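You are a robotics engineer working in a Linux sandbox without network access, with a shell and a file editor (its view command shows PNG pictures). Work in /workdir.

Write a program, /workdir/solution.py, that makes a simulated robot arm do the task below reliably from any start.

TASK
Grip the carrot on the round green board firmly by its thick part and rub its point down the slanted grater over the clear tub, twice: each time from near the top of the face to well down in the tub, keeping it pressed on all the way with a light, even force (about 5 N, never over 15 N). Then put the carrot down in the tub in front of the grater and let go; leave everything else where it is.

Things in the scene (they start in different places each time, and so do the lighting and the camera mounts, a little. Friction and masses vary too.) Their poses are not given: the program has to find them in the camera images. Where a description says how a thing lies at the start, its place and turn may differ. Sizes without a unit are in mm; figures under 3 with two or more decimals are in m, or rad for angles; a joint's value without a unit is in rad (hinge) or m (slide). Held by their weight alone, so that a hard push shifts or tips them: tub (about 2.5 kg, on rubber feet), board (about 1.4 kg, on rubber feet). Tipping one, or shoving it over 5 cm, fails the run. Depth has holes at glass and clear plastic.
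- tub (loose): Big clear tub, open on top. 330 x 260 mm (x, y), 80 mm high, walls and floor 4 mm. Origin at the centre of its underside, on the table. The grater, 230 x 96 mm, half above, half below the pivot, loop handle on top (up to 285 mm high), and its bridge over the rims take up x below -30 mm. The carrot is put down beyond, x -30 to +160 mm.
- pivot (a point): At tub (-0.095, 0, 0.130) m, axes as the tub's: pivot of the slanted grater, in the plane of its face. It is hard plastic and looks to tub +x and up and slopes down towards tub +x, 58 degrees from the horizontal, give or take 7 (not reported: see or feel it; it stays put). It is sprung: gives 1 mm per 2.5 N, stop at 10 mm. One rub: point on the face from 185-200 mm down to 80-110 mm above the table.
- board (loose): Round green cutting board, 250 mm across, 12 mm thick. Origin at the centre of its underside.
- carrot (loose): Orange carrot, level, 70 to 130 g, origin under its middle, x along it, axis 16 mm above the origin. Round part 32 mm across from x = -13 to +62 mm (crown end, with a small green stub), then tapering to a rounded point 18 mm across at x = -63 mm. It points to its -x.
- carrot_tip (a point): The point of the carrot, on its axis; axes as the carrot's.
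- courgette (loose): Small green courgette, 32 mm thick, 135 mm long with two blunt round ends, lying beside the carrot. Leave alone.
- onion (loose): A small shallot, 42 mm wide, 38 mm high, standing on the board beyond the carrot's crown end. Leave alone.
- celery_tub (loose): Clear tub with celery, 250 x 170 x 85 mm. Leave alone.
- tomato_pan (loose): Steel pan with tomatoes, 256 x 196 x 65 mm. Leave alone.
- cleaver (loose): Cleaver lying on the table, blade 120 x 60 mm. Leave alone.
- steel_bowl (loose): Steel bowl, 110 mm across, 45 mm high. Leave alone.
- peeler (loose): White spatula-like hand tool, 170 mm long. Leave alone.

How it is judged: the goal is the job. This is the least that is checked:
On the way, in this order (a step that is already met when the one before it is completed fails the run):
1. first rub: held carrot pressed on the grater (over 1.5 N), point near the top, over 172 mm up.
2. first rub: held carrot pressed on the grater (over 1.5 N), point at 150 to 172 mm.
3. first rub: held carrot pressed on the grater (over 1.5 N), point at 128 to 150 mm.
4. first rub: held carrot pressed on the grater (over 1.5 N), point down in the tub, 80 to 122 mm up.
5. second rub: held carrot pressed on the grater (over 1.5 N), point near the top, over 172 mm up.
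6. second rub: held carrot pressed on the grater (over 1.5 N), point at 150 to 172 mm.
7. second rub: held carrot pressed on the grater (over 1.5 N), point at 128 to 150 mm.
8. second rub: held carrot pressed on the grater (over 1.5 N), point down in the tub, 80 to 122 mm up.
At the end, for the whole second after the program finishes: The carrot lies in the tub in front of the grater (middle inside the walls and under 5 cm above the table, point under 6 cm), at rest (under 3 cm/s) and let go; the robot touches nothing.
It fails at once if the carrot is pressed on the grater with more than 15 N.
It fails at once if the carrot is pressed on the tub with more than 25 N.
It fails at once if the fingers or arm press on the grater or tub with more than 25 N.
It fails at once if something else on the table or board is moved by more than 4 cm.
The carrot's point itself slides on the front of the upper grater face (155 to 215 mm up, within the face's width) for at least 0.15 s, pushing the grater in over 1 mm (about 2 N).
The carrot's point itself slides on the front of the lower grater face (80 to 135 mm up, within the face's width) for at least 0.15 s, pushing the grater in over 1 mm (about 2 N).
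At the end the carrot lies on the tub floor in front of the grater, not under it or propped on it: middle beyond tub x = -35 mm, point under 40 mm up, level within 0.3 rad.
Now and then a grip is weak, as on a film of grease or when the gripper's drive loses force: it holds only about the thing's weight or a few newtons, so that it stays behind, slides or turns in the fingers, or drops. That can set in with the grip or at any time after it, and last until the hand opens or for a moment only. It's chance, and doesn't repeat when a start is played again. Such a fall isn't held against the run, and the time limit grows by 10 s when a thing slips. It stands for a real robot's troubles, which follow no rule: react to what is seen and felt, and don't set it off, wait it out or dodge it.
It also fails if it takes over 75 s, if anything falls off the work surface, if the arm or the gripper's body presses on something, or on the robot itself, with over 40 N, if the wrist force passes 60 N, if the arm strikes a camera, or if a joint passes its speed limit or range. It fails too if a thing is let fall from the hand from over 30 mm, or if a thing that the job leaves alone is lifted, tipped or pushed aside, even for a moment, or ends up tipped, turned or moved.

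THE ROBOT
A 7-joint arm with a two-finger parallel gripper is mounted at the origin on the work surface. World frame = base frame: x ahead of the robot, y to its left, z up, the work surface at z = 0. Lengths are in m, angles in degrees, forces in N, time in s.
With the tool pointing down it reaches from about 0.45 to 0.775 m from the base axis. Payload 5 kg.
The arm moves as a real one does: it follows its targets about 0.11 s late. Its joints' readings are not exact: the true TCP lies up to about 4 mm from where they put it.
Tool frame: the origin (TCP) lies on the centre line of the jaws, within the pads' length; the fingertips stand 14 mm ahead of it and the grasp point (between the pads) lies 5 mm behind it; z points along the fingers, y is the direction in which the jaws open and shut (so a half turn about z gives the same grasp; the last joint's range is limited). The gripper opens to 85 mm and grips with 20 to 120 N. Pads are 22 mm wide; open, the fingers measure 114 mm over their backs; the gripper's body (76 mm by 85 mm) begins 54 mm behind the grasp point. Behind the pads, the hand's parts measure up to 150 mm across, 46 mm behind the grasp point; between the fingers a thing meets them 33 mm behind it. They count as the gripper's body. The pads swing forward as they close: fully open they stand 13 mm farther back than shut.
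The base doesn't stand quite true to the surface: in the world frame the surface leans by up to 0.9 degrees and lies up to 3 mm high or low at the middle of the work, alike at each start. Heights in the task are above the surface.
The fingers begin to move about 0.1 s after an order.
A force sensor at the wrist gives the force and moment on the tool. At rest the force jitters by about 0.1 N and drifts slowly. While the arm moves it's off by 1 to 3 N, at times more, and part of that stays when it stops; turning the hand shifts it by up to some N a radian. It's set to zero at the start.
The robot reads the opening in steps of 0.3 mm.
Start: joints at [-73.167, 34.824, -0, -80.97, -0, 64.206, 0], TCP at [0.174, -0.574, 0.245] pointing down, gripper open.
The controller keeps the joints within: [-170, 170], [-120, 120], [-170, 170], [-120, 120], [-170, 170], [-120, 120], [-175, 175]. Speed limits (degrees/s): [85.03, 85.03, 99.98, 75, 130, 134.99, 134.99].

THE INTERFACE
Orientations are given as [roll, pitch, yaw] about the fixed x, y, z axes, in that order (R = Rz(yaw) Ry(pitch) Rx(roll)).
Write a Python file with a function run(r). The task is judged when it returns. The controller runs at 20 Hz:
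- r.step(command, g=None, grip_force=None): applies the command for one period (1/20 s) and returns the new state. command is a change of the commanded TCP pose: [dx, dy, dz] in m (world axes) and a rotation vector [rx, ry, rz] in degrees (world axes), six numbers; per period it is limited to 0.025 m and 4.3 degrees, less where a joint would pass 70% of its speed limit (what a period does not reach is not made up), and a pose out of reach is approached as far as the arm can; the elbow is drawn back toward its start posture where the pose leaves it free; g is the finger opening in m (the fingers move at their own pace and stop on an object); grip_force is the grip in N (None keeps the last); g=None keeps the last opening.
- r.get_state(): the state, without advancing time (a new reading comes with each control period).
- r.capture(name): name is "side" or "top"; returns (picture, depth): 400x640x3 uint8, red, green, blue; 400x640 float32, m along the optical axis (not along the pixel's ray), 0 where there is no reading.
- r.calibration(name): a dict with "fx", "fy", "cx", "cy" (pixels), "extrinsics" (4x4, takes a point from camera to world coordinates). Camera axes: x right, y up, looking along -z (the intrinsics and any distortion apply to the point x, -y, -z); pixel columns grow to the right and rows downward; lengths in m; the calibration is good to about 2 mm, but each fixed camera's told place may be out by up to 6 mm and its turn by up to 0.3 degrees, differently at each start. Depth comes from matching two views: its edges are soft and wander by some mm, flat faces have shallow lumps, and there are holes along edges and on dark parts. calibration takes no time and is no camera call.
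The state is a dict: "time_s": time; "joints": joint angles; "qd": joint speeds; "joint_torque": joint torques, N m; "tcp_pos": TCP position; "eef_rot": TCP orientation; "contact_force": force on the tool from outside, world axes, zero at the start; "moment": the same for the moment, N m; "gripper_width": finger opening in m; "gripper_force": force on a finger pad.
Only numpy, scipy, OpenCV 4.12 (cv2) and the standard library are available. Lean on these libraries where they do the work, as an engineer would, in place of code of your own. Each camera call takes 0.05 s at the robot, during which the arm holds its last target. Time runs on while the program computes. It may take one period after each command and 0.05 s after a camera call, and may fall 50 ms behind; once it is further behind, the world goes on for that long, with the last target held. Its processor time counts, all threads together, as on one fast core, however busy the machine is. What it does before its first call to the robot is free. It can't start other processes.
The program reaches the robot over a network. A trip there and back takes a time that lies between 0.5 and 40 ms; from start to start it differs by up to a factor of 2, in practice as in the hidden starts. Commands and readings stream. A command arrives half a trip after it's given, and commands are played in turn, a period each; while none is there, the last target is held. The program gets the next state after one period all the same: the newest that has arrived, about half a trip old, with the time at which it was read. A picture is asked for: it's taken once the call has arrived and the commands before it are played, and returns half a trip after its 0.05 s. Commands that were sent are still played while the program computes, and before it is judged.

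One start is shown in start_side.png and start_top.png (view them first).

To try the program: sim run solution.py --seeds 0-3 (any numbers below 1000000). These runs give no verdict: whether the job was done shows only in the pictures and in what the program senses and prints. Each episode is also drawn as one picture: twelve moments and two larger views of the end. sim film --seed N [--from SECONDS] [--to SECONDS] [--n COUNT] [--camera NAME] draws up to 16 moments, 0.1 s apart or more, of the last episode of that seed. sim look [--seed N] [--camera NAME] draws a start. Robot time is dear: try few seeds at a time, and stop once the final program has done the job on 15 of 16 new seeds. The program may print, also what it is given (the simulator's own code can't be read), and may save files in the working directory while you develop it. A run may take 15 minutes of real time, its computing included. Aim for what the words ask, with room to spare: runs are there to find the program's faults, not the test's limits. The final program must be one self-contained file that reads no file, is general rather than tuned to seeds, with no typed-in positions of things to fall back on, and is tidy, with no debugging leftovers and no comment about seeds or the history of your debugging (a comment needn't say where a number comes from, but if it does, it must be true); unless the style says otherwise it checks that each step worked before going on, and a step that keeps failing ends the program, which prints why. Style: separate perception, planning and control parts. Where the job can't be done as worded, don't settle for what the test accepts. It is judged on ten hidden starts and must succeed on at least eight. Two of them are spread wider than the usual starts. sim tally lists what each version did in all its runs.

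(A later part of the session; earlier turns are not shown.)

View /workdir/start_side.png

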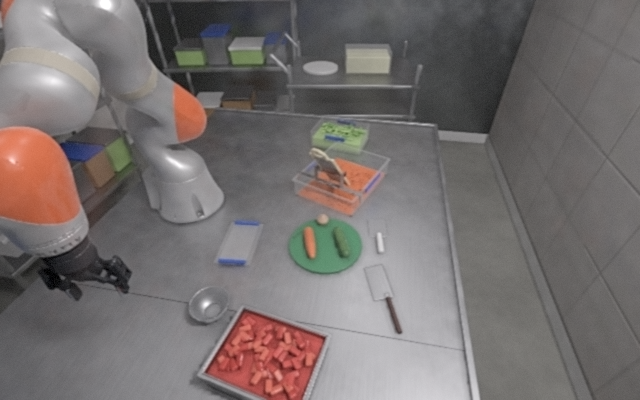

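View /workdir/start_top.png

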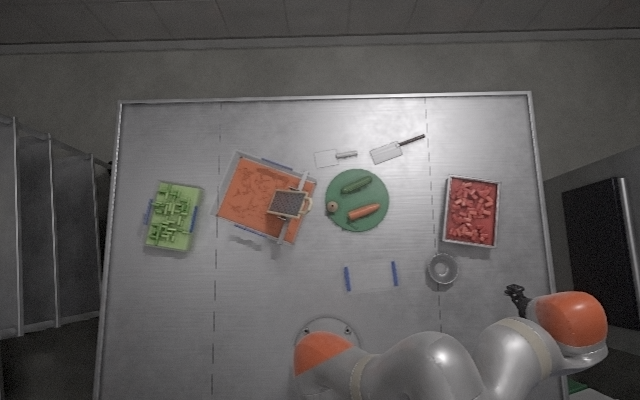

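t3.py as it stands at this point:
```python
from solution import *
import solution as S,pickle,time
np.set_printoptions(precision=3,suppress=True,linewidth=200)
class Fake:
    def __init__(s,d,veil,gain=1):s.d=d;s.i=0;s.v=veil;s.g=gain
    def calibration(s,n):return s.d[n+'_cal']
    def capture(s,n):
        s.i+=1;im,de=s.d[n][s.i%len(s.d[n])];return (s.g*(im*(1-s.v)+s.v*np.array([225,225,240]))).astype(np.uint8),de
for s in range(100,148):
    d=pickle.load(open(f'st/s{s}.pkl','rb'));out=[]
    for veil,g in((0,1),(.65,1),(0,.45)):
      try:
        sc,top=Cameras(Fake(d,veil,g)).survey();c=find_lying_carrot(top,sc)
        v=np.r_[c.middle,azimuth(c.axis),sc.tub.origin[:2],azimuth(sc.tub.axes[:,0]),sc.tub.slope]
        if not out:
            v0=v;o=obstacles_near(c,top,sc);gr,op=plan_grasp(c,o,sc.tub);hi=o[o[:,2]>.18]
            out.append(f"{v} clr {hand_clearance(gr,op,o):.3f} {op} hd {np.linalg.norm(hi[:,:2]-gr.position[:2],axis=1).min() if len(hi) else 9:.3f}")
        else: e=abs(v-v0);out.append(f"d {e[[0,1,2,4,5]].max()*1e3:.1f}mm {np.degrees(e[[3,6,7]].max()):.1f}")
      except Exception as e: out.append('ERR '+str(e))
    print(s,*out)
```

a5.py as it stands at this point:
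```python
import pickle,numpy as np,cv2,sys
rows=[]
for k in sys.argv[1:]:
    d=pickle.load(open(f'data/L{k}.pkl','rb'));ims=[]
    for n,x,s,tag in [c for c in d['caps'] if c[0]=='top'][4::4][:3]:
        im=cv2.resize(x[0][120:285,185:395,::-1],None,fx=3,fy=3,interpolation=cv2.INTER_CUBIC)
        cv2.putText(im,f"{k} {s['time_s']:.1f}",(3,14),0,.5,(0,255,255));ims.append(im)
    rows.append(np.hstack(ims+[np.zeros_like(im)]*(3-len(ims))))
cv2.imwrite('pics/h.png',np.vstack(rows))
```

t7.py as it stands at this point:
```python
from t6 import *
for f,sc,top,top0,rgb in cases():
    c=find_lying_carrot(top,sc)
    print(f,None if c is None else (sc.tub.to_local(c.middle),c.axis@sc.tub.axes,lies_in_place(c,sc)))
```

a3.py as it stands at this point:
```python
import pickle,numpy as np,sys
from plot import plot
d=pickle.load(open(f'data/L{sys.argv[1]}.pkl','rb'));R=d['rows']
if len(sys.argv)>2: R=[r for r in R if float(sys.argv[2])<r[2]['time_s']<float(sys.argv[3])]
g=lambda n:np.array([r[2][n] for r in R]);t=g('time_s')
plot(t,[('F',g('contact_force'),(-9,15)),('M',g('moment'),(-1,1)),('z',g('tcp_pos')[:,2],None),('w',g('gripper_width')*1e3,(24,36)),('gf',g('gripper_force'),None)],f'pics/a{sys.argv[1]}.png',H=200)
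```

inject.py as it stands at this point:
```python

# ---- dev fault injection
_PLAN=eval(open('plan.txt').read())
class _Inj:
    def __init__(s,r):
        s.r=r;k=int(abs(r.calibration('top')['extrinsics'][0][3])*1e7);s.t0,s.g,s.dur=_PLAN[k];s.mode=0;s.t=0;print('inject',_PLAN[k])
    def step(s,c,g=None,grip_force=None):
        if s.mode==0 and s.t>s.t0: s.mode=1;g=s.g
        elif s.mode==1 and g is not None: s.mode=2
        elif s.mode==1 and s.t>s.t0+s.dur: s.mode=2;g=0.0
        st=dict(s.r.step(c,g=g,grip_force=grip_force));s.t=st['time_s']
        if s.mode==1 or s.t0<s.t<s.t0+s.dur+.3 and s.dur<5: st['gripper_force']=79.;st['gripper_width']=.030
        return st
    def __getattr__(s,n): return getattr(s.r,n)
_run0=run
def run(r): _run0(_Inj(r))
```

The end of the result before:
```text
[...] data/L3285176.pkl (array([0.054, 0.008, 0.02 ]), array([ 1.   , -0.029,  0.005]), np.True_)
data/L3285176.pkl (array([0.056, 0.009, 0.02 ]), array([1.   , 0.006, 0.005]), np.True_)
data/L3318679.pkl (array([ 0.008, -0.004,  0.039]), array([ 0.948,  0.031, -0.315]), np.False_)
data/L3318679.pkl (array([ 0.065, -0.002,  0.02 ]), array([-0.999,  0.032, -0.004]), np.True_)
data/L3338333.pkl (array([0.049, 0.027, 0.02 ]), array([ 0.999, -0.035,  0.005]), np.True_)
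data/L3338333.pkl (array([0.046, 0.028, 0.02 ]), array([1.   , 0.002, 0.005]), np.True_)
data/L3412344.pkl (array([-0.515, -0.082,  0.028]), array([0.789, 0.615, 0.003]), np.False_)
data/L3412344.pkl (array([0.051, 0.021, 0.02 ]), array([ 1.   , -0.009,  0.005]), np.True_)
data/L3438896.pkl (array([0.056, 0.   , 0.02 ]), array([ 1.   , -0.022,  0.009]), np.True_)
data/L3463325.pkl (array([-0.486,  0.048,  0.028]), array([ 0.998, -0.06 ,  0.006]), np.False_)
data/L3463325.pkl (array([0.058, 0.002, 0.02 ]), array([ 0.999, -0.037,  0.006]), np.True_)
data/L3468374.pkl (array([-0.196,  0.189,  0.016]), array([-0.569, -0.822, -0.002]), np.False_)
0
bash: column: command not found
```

```bash
cd /workdir; python3 t3.py | tr -d '[]' | awk '{printf "%s:%s ", $1,$5} END{print ""}'; python3 t3.py | grep -oE "mm [0-9.]+" | sort -k2 -n | tail -1
python3 - <<'E'
s=open('inject.py').read()
s=s.replace("if s.mode==0 and s.t>s.t0: s.mode=1;g=s.g","if s.mode==0 and grip_force==80.: s.tg=s.t\n        if s.mode==0 and g: s.tg=1e9\n        if s.mode==0 and s.t>s.tg+s.dt: s.mode=1;g=s.g;s.t0=s.t;print('injected',s.t)").replace("s.t0,s.g,s.dur=_PLAN[k];","s.dt,s.g,s.dur=_PLAN[k];s.t0=s.tg=1e9;")
open('inject.py','w').write(s)
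E
echo "{3171372:(2.2,.045,.5),3318679:(10.3,.045,.5),3285176:(17.9,.045,.5),3412344:(5.4,.045,.5),3463325:(10.5,.0325,.15),3134856:(8.6,.04,.5)}" > plan.txt
cat solution.py inject.py logger.py > x3.py; sim run x3.py --seeds 8,9,10,11,13,14 | grep -v drawn; python3 a5.py 3171372 3318679 3134856 3285176 3412344
```

View /workdir/pics/h.png

```text
100:1.358 101:1.824 102:1.651 103:1.524 104:1.489 105:1.717 106:1.418 107:1.422 108:1.6 109:1.822 110:1.65 111:1.591 112:1.704 113:1.562 114:1.324 115:1.645 116:1.479 117:1.548 118:1.839 119:1.582 120:1.846 121:1.624 122:1.464 123:1.264 124:1.458 125:1.529 126:1.529 127:1.397 128:1.75 129:1.647 130:1.563 131:1.398 132:2.025 133:1.662 134:1.375 135:1.763 136:1.461 137:1.461 138:1.416 139:1.65 140:1.629 141:1.398 142:1.687 143:1.739 144:1.602 145:1.753 146:1.515 147:1.313 
mm 0.9
seed 8: ran (25.18 s, 0.19 s of it while the program computed)
  peaks (forces smoothed over 0.04 s; joint_speed as a share of its limit): {'wrist_N': 6.1, 'joint_speed': 0.55}
  printed:
    inject (2.2, 0.045, 0.5)
      8.3 s: in hand 2.3 [-0.7 -0.   0.1]
      8.3 s: gripped
    injected 9.4583
     12.5 s: slip: the fingers are 0 mm apart
    stopped: the carrot is not seen any more
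    log 3171372 t 23.7833
seed 9: ran (84.11 s, 0.25 s of it while the program computed)
  peaks (forces smoothed over 0.04 s; joint_speed as a share of its limit): {'wrist_N': 8.65, 'joint_speed': 0.51}
  printed:
    inject (10.3, 0.045, 0.5)
      8.4 s: in hand 0.3 [-3.9  0.   1.6]
      8.4 s: gripped
     11.8 s: in hand 0.2 [-3.8  0.   0.1]
    injected 17.6667
     17.9 s: slip: the carrot gives way when pressed
     28.3 s: the grip is weak; gripping again
     31.1 s: gripped
     33.7 s: in hand 1.2 [-5.8  0.   2.2]
     36.7 s: slip: the grip is only 20 N
     45.0 s: laid down 0.0 0.4
     56.6 s: gripped
     59.0 s: in hand 0.1 [-3.  -0.   0.4]
     66.7 s: rub 1: 4.9 N, from 3.8 to 6.1 N; -0.8 -0.6
     73.2 s: rub 2: 5.0 N, from 4.1 to 5.9 N; -0.9 -0.6
     78.4 s: laid down 0.0 0.4
     82.4 s: done: the carrot lies in the tub
    log 3318679 t 82.6917
seed 10: ran (58.58 s, 0.2 s of it while the program computed)
  peaks (forces smoothed over 0.04 s; joint_speed as a share of its limit): {'wrist_N': 7.43, 'joint_speed': 0.64}
  printed:
    inject (8.6, 0.04, 0.5)
      8.8 s: in hand 0.2 [ 6.6 -0.   0.7]
      8.8 s: gripped
     12.3 s: in hand 0.6 [ 2.5 -0.   0.9]
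    injected 16.2917
     16.5 s: slip: the carrot gives way when pressed
     27.8 s: gripped
     33.0 s: in hand 0.0 [-8.7  0.   2.5]
     41.1 s: rub 1: 4.4 N, from 3.8 to 5.2 N; -4.3 -3.7
     47.7 s: rub 2: 5.0 N, from 3.8 to 5.9 N; -4.3 -3.7
     52.8 s: laid down 0.0 0.6
     56.9 s: done: the carrot lies in the tub
    log 3134856 t 57.1667
seed 11: ran (57.68 s, 0.18 s of it while the program computed)
  peaks (forces smoothed over 0.04 s; joint_speed as a share of its limit): {'wrist_N': 6.14, 'joint_speed': 0.64}
  printed:
    inject (17.9, 0.045, 0.5)
      8.6 s: in hand 1.2 [-1.3  0.  -0.7]
      8.6 s: gripped
     12.6 s: in hand 0.4 [ 0.3  0.  -0.9]
     20.4 s: rub 1: 5.2 N, from 4.0 to 6.6 N; -1.1 1.3
    injected 25.45
     25.7 s: slip: the carrot gives way when pressed
     36.7 s: gripped
     39.3 s: in hand 1.6 [ 3.7  0.  -0.3]
     47.2 s: rub 2: 5.2 N, from 3.5 to 6.5 N; -2.3 1.3
     52.1 s: laid down 0.0 1.2
     56.0 s: done: the carrot lies in the tub
    log 3285176 t 56.2917
seed 13: ran (28.31 s, 0.07 s of it while the program computed)
  peaks (forces smoothed over 0.04 s; joint_speed as a share of its limit): {'wrist_N': 6.4, 'joint_speed': 0.7}
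  printed:
    inject (5.4, 0.045, 0.5)
      8.0 s: the grip is weak; gripping again
     10.8 s: in hand 1.6 [-5.6  0.   0.1]
     10.8 s: gripped
     15.0 s: in hand 2.6 [-5.3  0.   0.8]
    injected 15.2333
     16.5 s: slip: the fingers are 0 mm apart
    stopped: the arm does not reach [0.701 0.332 0.084]
    log 3412344 t 26.9833
seed 14: ran (57.35 s, 0.23 s of it while the program computed)
  peaks (forces smoothed over 0.04 s; joint_speed as a share of its limit): {'wrist_N': 46.31, 'joint_speed': 0.66}
  printed:
    inject (10.5, 0.0325, 0.15)
      7.5 s: the grip is weak; gripping again
     10.3 s: in hand 3.5 [-6.  -0.   1.2]
     10.3 s: gripped
     14.4 s: in hand 0.4 [-2.8 -0.  -0.6]
    injected 19.8
     20.1 s: slip: the carrot gives way when pressed
     31.4 s: gripped
     34.3 s: in hand 0.0 [-3.2 -0.  11.6]
     41.3 s: rub 1: 4.4 N, from 3.0 to 5.4 N; 5.6 -4.0
     47.8 s: rub 2: 5.0 N, from 3.7 to 6.0 N; 5.8 -4.3
     51.5 s: laid down 0.0 12.2
     55.7 s: done: the carrot lies in the tub
    log 3463325 t 55.9583
6 run
```

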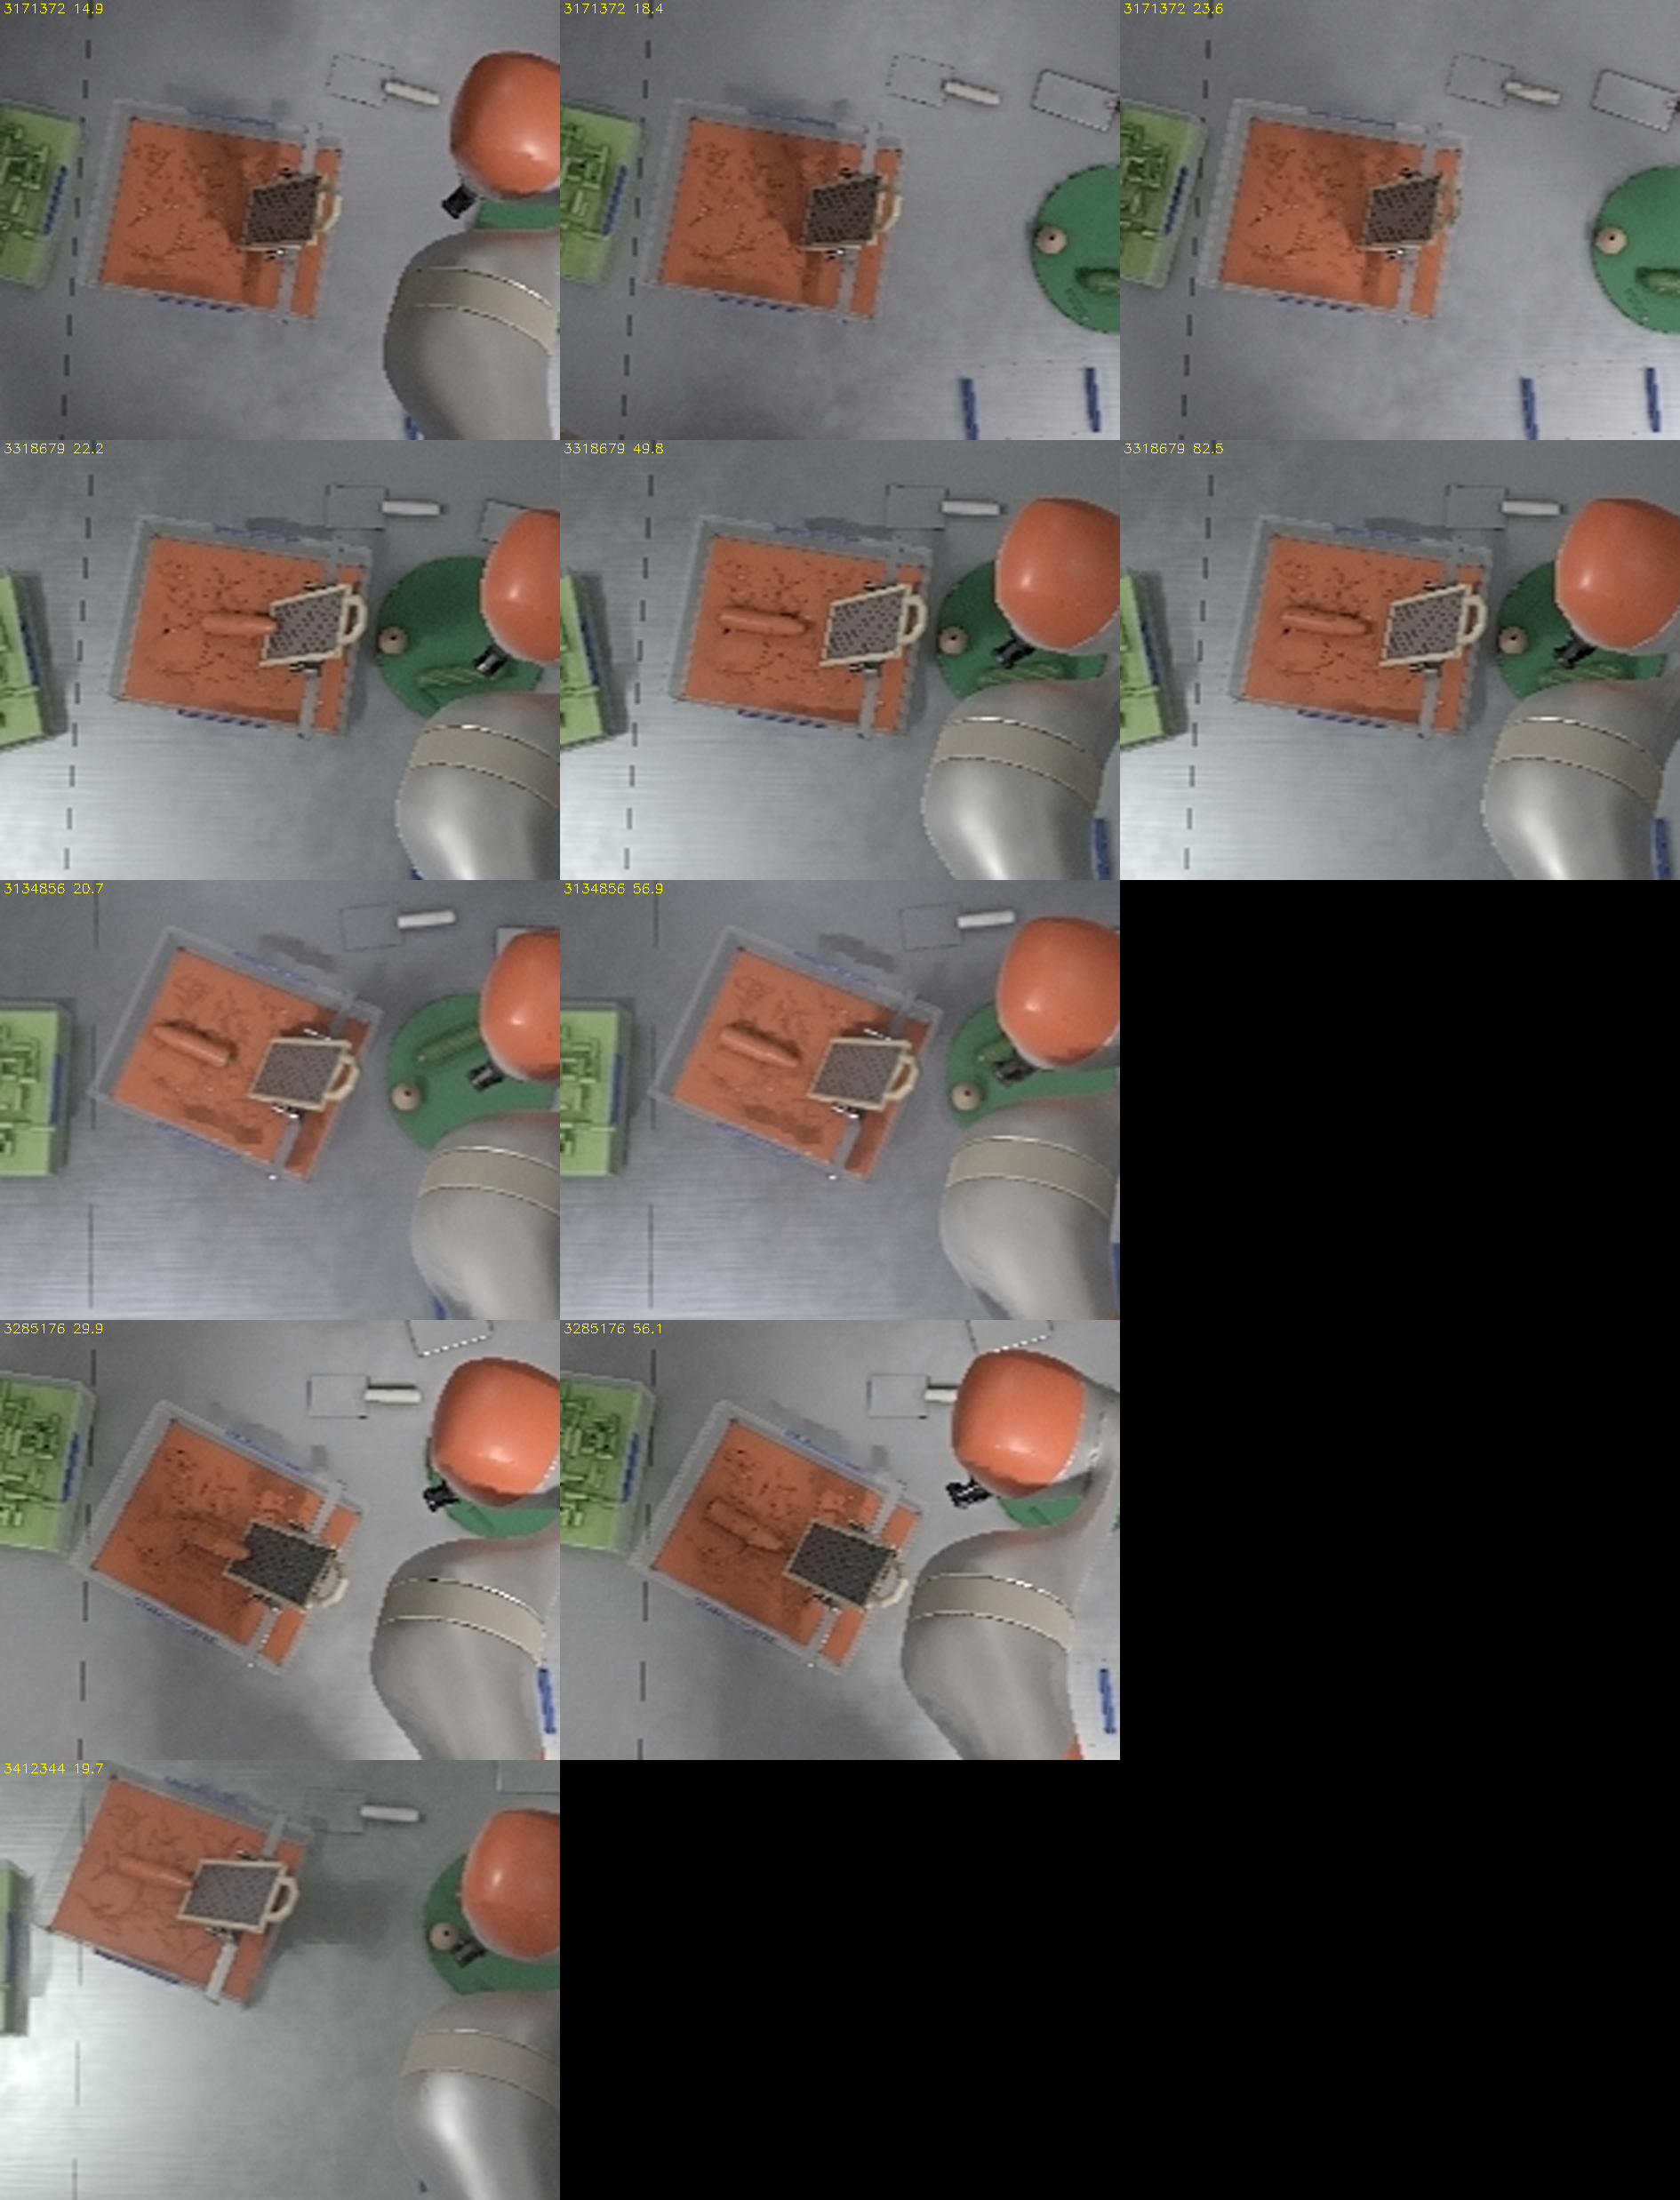

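```bash
cd /workdir; python3 t7.py | grep -E "3463325|3412344|3285176|3318679"; python3 a3.py 3463325 26 54; python3 - <<'E'
import pickle,cv2,numpy as np
d=pickle.load(open('/workdir/data/L3171372.pkl','rb'));a=[c for c in d['caps'] if c[0]=='top'][8][1][0][60:330,280:560,::-1]
d=pickle.load(open('/workdir/data/L3463325.pkl','rb'));b=[c for c in d['caps'] if c[0]=='top'][4][1][0][130:265,190:330,::-1]
cv2.imwrite('/workdir/pics/o.png',np.hstack([cv2.resize(x,(840,810),interpolation=2) for x in(a,b)]))
d=pickle.load(open('/workdir/data/L3412344.pkl','rb'));print(d['rows'][-1][2])
E
```

View /workdir/pics/o.png

View /workdir/pics/a3463325.png

```text
data/L3285176.pkl (array([0.003, 0.009, 0.048]), array([ 0.856, -0.036, -0.515]), np.False_)
data/L3285176.pkl (array([0.056, 0.009, 0.02 ]), array([ 0.999, -0.052,  0.005]), np.True_)
data/L3318679.pkl (array([ 0.001, -0.004,  0.044]), array([ 0.908,  0.033, -0.418]), np.False_)
data/L3318679.pkl (array([ 0.056, -0.002,  0.02 ]), array([ 1.   , -0.022,  0.004]), np.True_)
data/L3318679.pkl (array([ 0.056, -0.002,  0.02 ]), array([ 1.   , -0.028,  0.004]), np.True_)
data/L3412344.pkl (array([ 0.024, -0.005,  0.036]), array([ 0.927, -0.01 , -0.374]), np.False_)
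data/L3463325.pkl (array([-0.033,  0.   ,  0.066]), array([ 0.626,  0.037, -0.779]), np.False_)
data/L3463325.pkl (array([0.056, 0.002, 0.02 ]), array([ 1.   , -0.008,  0.006]), np.True_)
{'time_s': 26.9833, 'joints': array([ 3.07849350e+01,  9.06909082e+01, -5.79047690e+00,  3.00052125e-05,
       -9.66028768e+00,  1.04445569e+02, -3.96150593e+01]), 'qd': array([-0.03852957, -0.03850804, -0.61079956, -0.02016021,  0.58214367,
        0.00319744, -0.01477652]), 'joint_torque': array([ 3.20814682e-01, -8.58988133e+01, -1.48811825e+00,  2.57036620e+01,
       -1.40046768e+00,  6.51888505e-01,  1.10256748e-02]), 'tcp_pos': array([0.67817214, 0.31832396, 0.08460145]), 'eef_rot': array([177.26358241,  21.3500444 ,  68.00646192]), 'contact_force': array([ 1.83378501, -0.22736913,  0.16560058]), 'moment': array([ 0.39478923, -0.08301684,  0.04832115]), 'gripper_force': 0.0, 'gripper_width': 0.06601}
```

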